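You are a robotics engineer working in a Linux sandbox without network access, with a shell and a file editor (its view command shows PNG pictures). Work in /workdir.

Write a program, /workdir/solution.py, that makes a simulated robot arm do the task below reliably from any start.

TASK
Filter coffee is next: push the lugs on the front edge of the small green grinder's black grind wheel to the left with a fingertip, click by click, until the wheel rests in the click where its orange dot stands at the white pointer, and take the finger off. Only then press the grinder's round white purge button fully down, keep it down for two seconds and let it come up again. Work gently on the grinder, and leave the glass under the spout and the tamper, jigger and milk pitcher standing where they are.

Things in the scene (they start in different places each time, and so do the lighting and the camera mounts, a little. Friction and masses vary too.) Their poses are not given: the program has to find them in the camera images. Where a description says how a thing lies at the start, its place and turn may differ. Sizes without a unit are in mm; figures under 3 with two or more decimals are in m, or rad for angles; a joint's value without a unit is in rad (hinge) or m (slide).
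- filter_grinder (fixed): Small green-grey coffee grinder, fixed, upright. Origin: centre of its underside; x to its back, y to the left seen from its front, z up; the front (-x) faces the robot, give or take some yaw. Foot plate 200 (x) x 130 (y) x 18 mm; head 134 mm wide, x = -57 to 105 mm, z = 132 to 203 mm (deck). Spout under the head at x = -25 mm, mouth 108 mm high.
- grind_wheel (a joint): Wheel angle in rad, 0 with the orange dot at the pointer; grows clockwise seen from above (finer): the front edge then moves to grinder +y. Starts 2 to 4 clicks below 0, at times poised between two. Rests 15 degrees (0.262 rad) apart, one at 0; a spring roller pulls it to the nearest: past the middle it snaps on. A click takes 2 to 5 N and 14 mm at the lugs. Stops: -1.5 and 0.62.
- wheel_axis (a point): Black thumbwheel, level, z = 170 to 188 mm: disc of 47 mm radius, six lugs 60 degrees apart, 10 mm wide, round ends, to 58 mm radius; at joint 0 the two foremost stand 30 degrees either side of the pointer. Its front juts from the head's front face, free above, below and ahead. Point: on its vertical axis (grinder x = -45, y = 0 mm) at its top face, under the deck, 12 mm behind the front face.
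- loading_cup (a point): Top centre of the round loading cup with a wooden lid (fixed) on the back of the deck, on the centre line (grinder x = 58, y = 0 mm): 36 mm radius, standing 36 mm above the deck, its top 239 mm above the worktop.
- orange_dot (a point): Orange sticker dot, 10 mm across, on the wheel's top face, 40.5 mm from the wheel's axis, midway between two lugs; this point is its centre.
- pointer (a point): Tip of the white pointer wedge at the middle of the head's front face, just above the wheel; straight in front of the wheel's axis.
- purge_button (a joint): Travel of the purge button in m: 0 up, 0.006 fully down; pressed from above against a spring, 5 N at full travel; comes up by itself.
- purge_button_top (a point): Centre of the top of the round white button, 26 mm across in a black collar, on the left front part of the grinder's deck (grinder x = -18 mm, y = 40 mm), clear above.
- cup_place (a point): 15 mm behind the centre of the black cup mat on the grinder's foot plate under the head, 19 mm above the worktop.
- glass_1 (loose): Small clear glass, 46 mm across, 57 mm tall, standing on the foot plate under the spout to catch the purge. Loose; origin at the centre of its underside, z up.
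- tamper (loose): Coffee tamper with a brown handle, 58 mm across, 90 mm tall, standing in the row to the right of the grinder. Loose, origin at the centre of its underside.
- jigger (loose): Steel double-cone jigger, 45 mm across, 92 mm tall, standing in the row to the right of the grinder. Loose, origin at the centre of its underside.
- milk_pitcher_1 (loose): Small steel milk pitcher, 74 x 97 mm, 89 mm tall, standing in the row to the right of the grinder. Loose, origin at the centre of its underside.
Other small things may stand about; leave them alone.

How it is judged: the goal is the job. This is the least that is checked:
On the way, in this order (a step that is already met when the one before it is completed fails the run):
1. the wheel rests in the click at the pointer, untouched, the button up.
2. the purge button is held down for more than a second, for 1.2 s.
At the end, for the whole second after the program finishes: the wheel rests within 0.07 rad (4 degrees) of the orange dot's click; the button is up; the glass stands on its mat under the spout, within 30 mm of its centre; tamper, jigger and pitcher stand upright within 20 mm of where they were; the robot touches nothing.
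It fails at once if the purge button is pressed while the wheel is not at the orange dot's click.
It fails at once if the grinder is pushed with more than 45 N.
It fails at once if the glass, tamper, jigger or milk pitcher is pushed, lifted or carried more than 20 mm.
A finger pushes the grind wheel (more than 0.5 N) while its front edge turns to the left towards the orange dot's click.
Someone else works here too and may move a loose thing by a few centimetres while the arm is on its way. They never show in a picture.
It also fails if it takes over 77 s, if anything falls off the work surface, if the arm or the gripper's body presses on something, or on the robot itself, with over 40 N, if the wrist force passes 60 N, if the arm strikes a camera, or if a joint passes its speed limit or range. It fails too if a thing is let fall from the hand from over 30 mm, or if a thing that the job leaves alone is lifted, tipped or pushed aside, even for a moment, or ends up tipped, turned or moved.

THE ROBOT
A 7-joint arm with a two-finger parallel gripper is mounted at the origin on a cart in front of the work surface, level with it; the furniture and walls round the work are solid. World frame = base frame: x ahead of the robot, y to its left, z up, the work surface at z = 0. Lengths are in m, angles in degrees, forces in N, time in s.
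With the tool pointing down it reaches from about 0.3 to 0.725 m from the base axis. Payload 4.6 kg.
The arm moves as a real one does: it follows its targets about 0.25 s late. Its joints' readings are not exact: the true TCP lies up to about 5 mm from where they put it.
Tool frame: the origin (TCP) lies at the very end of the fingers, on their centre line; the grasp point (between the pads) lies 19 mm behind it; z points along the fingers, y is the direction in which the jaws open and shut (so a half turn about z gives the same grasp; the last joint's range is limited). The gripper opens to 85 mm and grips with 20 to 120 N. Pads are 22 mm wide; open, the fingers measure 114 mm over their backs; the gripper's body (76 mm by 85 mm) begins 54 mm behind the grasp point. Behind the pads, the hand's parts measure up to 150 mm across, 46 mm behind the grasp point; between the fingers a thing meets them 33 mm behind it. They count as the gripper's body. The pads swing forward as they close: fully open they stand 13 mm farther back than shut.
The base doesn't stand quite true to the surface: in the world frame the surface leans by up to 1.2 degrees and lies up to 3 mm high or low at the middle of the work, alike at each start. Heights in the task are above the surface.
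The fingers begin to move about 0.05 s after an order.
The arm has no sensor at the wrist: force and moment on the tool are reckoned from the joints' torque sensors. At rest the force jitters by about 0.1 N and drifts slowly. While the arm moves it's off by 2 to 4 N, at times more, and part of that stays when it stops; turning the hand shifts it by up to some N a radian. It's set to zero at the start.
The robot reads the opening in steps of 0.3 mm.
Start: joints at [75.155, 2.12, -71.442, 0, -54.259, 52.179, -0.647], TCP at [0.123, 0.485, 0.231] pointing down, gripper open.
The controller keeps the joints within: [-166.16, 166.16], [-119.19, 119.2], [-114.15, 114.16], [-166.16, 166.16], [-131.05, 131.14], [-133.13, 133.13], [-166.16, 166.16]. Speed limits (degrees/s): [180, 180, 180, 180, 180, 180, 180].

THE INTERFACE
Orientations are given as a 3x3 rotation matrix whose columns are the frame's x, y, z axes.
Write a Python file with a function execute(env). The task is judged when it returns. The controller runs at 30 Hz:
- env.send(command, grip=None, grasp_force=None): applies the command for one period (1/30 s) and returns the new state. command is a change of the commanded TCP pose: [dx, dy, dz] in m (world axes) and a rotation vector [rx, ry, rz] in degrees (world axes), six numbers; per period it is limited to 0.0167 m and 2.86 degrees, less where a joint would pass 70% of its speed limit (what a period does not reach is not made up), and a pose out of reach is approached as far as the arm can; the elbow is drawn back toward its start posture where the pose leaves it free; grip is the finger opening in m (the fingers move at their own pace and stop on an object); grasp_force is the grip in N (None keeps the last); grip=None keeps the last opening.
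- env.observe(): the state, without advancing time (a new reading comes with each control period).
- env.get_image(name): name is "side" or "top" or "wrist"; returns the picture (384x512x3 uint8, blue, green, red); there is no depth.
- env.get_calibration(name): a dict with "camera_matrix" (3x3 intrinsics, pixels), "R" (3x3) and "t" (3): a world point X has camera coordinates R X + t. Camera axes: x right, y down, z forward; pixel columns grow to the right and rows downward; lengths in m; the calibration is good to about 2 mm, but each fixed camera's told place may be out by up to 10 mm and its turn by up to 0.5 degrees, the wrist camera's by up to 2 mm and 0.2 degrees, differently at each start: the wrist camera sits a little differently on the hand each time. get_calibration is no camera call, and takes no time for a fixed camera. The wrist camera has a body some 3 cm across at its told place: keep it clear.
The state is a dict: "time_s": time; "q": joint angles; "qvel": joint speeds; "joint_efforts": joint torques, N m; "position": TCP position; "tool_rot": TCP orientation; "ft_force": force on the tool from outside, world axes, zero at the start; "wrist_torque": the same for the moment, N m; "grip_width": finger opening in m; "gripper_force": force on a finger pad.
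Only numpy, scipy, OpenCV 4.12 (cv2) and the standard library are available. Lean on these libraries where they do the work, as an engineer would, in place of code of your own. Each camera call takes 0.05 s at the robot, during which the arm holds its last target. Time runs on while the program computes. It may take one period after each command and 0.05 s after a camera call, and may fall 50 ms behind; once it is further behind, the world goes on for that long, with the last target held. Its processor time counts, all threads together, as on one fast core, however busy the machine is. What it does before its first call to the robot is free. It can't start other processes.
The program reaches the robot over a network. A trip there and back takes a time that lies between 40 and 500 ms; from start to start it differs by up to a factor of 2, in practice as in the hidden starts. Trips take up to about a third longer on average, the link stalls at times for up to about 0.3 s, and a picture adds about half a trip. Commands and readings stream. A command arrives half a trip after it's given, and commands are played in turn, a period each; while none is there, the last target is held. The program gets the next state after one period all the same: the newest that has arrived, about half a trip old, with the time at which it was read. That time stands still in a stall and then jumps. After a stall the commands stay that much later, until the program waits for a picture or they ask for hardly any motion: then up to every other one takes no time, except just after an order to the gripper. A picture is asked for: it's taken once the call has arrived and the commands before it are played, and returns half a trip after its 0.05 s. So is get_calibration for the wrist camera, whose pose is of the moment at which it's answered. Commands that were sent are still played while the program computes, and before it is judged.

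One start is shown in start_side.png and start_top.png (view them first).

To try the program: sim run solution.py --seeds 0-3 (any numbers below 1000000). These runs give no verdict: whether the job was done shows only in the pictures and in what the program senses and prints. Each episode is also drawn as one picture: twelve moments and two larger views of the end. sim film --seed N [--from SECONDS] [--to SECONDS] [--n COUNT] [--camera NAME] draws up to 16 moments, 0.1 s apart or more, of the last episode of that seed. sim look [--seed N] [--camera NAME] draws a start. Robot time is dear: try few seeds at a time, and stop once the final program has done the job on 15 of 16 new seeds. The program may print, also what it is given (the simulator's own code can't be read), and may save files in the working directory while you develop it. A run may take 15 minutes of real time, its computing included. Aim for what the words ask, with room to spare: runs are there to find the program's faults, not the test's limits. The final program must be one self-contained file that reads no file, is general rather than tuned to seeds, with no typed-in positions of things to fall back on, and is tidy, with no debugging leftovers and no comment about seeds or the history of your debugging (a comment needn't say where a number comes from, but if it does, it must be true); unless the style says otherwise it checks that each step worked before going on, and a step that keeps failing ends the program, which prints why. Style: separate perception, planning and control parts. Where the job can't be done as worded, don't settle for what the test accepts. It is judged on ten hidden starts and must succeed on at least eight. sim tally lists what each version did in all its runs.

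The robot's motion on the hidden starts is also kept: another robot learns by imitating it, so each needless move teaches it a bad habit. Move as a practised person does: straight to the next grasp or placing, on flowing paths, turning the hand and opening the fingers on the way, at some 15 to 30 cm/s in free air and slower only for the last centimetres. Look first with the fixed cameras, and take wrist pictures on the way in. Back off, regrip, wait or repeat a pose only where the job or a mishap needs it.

View /workdir/start_side.png

View /workdir/start_top.png

```bash
cd /workdir; ls -la; sim --help; sim run --help; sim look --help; sim film --help; nproc; python3 -c "import cv2,scipy,numpy;print(cv2.__version__,scipy.__version__,numpy.__version__)"
```

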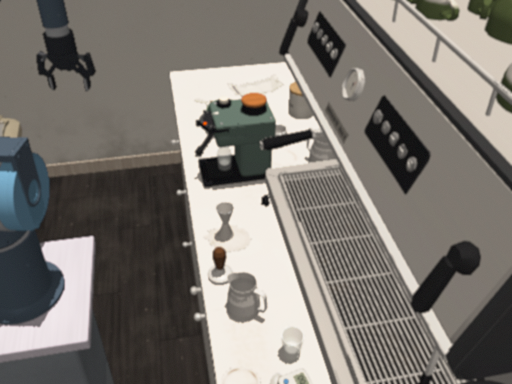

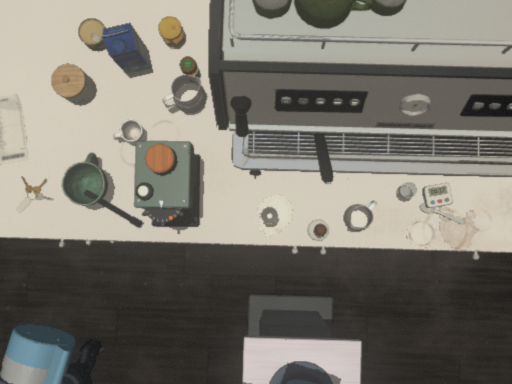

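```text
total 548
drwxr-xr-x  3 agent agent   4096 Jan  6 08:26 .
drwxr-xr-x 23 root  root    4096 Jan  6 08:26 ..
drwxr-xr-x  2 agent agent   4096 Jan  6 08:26 pics
-rw-r--r--  1 agent agent 286649 Jan  1  1970 start_side.png
-rw-r--r--  1 agent agent 259472 Jan  1  1970 start_top.png
usage: sim [-h] {run,look,film,tally} ...

positional arguments:
  {run,look,film,tally}

options:
  -h, --help            show this help message and exit
usage: sim run [-h] [--seeds SEEDS] [--film] program

positional arguments:
  program

options:
  -h, --help     show this help message and exit
  --seeds SEEDS
  --film
usage: sim look [-h] [--seed SEED] [--camera CAMERA]

options:
  -h, --help       show this help message and exit
  --seed SEED
  --camera CAMERA
usage: sim film [-h] [--seed SEED] [--from START] [--to STOP] [--n N]
                [--camera CAMERA]

options:
  -h, --help       show this help message and exit
  --seed SEED
  --from START
  --to STOP
  --n N
  --camera CAMERA
4
4.12.0 1.16.1 2.3.5
```

```bash
cd /workdir; for s in 0 1 2 3; do sim look --seed $s; done; sim look --seed 0 --camera wrist; ls pics; sim tally
```

```text
picture: /workdir/pics/look_1.png
picture: /workdir/pics/look_2.png
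picture: /workdir/pics/look_3.png
picture: /workdir/pics/look_4.png
picture: /workdir/pics/look_5.png
look_1.png
look_2.png
look_3.png
look_4.png
look_5.png
no runs yet
```

View /workdir/pics/look_1.png

View /workdir/pics/look_2.png

View /workdir/pics/look_3.png

View /workdir/pics/look_5.png

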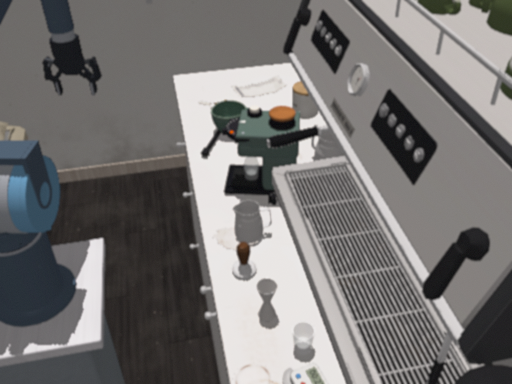

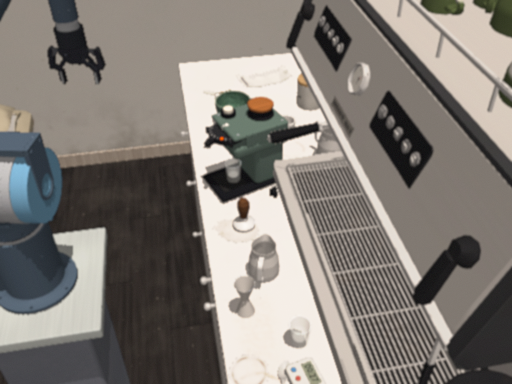

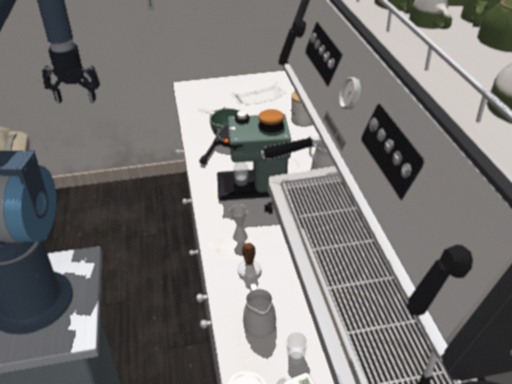

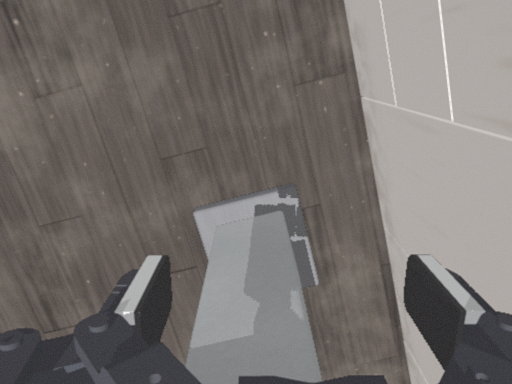

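```bash
cd /workdir; mkdir -p data; cat > probe.py <<'E'
import numpy as np, cv2, pickle, os, time
def execute(env):
    s=env.observe()
    d={'state':s}
    for n in ('top','side','wrist'):
        d[n]=env.get_image(n); d[n+'_cal']=env.get_calibration(n)
    k=len([f for f in os.listdir('/workdir/data') if f.startswith('start')])
    pickle.dump(d,open(f'/workdir/data/start{k}.pkl','wb'))
    np.set_printoptions(precision=4,suppress=True)
    print(k,env.observe()['time_s'])
    if k==0:
        print(s)
    for n in ('top','side','wrist'):
        c=d[n+'_cal'];R=np.array(c['R']);t=np.array(c['t'])
        if n=='wrist':
            T=np.array(s['tool_rot']);print('in tool',T.T@(-R.T@t-s['position']),T.T@R.T)
        print(n,np.array(c['camera_matrix']).ravel(),-R.T@t,R[2])
E
sim run probe.py --seeds 0-5; ls data pics
```

```text
seed 0: ran (1.92 s)
  peaks (forces smoothed over 0.04 s; joint_speed as a share of its limit): {'wrist_N': 0.04, 'joint_speed': 0.0}
  printed:
    1 0.575
    top [526.8066   0.     264.7597   0.     526.8066 190.7057   0.       0.
       1.    ] [0.4419 0.1069 1.4639] [ 0.0944  0.0115 -0.9955]
    side [543.836    0.     258.6775   0.     543.836  181.9303   0.       0.
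       1.    ] [ 0.3509 -0.928   0.9422] [ 0.147   0.7837 -0.6035]
    in tool [ 0.0707 -0.0111 -0.1433] [[-0.0006 -0.9598 -0.2808]
     [ 1.     -0.0007  0.0001]
     [-0.0003 -0.2808  0.9598]]
    wrist [394.4877   0.     256.0078   0.     394.4877 185.7557   0.       0.
       1.    ] [0.1292 0.556  0.3744] [-0.069  -0.2726 -0.9597]
seed 1: ran (2.05 s)
  peaks (forces smoothed over 0.04 s; joint_speed as a share of its limit): {'wrist_N': 0.04, 'joint_speed': 0.0}
  printed:
    3 0.7
    top [526.8066   0.     264.7597   0.     526.8066 190.7057   0.       0.
       1.    ] [0.4368 0.0978 1.4561] [ 0.0702  0.009  -0.9975]
    side [543.836    0.     258.6775   0.     543.836  181.9303   0.       0.
       1.    ] [ 0.3686 -0.9238  0.9659] [ 0.1356  0.7646 -0.6301]
    in tool [ 0.0707 -0.0111 -0.1433] [[-0.0007 -0.9598 -0.2807]
     [ 1.     -0.0007  0.    ]
     [-0.0002 -0.2807  0.9598]]
    wrist [394.4877   0.     256.0078   0.     394.4877 185.7557   0.       0.
       1.    ] [0.1292 0.556  0.3744] [-0.069  -0.2726 -0.9597]
seed 2: ran (2.11 s)
  peaks (forces smoothed over 0.04 s; joint_speed as a share of its limit): {'wrist_N': 0.04, 'joint_speed': 0.0}
  printed:
    2 0.75
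    top [526.8066   0.     264.7597   0.     526.8066 190.7057   0.       0.
       1.    ] [0.4266 0.0879 1.4893] [ 0.0933  0.0167 -0.9955]
    side [543.836    0.     258.6775   0.     543.836  181.9303   0.       0.
       1.    ] [ 0.3748 -0.9263  0.9616] [ 0.1454  0.7898 -0.5959]
    in tool [ 0.0707 -0.0111 -0.1433] [[-0.0007 -0.9598 -0.2807]
     [ 1.     -0.0007  0.    ]
     [-0.0003 -0.2807  0.9598]]
    wrist [394.4877   0.     256.0078   0.     394.4877 185.7557   0.       0.
       1.    ] [0.1292 0.556  0.3744] [-0.069  -0.2726 -0.9597]
seed 3: ran (1.98 s)
  peaks (forces smoothed over 0.04 s; joint_speed as a share of its limit): {'wrist_N': 0.04, 'joint_speed': 0.0}
  printed:
    0 0.6417
    {'time_s': 0.0, 'q': array([ 75.1553,   2.1271, -71.4501,   0.0035, -54.2686,  52.179 ,
            -0.647 ]), 'qvel': array([ 0.0101, -0.0322,  0.0529, -0.0249,  0.0003, -0.0286,  0.02  ]), 'joint_efforts': array([ -0.1917, -55.9663,  52.6252,  -3.092 ,   7.0163,   0.0482,
             0.0102]), 'position': array([0.1226, 0.4846, 0.2311]), 'tool_rot': array([[ 0.2453,  0.9695, -0.0002],
           [ 0.9695, -0.2453, -0.0004],
           [-0.0004, -0.0001, -1.    ]]), 'ft_force': array([0., 0., 0.]), 'wrist_torque': array([-0.0043, -0.0059, -0.0091]), 'gripper_force': 0.0, 'grip_width': 0.085374}
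    top [526.8066   0.     264.7597   0.     526.8066 190.7057   0.       0.
       1.    ] [0.4414 0.0878 1.4834] [ 0.0777  0.0133 -0.9969]
    side [543.836    0.     258.6775   0.     543.836  181.9303   0.       0.
       1.    ] [ 0.3504 -0.9269  0.9591] [ 0.1584  0.7746 -0.6123]
    in tool [ 0.0707 -0.0111 -0.1433] [[-0.0007 -0.9598 -0.2807]
     [ 1.     -0.0007  0.0001]
     [-0.0002 -0.2807  0.9598]]
    wrist [394.4877   0.     256.0078   0.     394.4877 185.7557   0.       0.
       1.    ] [0.1292 0.556  0.3744] [-0.069  -0.2726 -0.9597]
seed 4: ran (1.9 s)
  peaks (forces smoothed over 0.04 s; joint_speed as a share of its limit): {'wrist_N': 0.04, 'joint_speed': 0.0}
  printed:
    4 0.5667
    top [526.8066   0.     264.7597   0.     526.8066 190.7057   0.       0.
       1.    ] [0.4398 0.0955 1.4509] [ 0.0964  0.0046 -0.9953]
    side [543.836    0.     258.6775   0.     543.836  181.9303   0.       0.
       1.    ] [ 0.3575 -0.9239  0.9666] [ 0.1539  0.7749 -0.6131]
    in tool [ 0.0707 -0.0111 -0.1433] [[-0.0007 -0.9598 -0.2807]
     [ 1.     -0.0007  0.0001]
     [-0.0003 -0.2807  0.9598]]
    wrist [394.4877   0.     256.0078   0.     394.4877 185.7557   0.       0.
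       1.    ] [0.1292 0.556  0.3744] [-0.069  -0.2726 -0.9597]
seed 5: ran (2.07 s)
  peaks (forces smoothed over 0.04 s; joint_speed as a share of its limit): {'wrist_N': 0.04, 'joint_speed': 0.0}
  printed:
    5 0.7083
    top [526.8066   0.     264.7597   0.     526.8066 190.7057   0.       0.
       1.    ] [0.4155 0.0946 1.4821] [ 0.1032  0.0086 -0.9946]
    side [543.836    0.     258.6775   0.     543.836  181.9303   0.       0.
       1.    ] [ 0.3774 -0.9342  0.9538] [ 0.1235  0.7918 -0.5982]
    in tool [ 0.0707 -0.0111 -0.1433] [[-0.0007 -0.9598 -0.2808]
     [ 1.     -0.0007  0.    ]
     [-0.0002 -0.2808  0.9598]]
    wrist [394.4877   0.     256.0078   0.     394.4877 185.7557   0.       0.
       1.    ] [0.1292 0.556  0.3744] [-0.069  -0.2726 -0.9597]
6 run
data:
start0.pkl
start1.pkl
start2.pkl
start3.pkl
start4.pkl
start5.pkl

pics:
look_1.png
look_2.png
look_3.png
look_4.png
look_5.png
```

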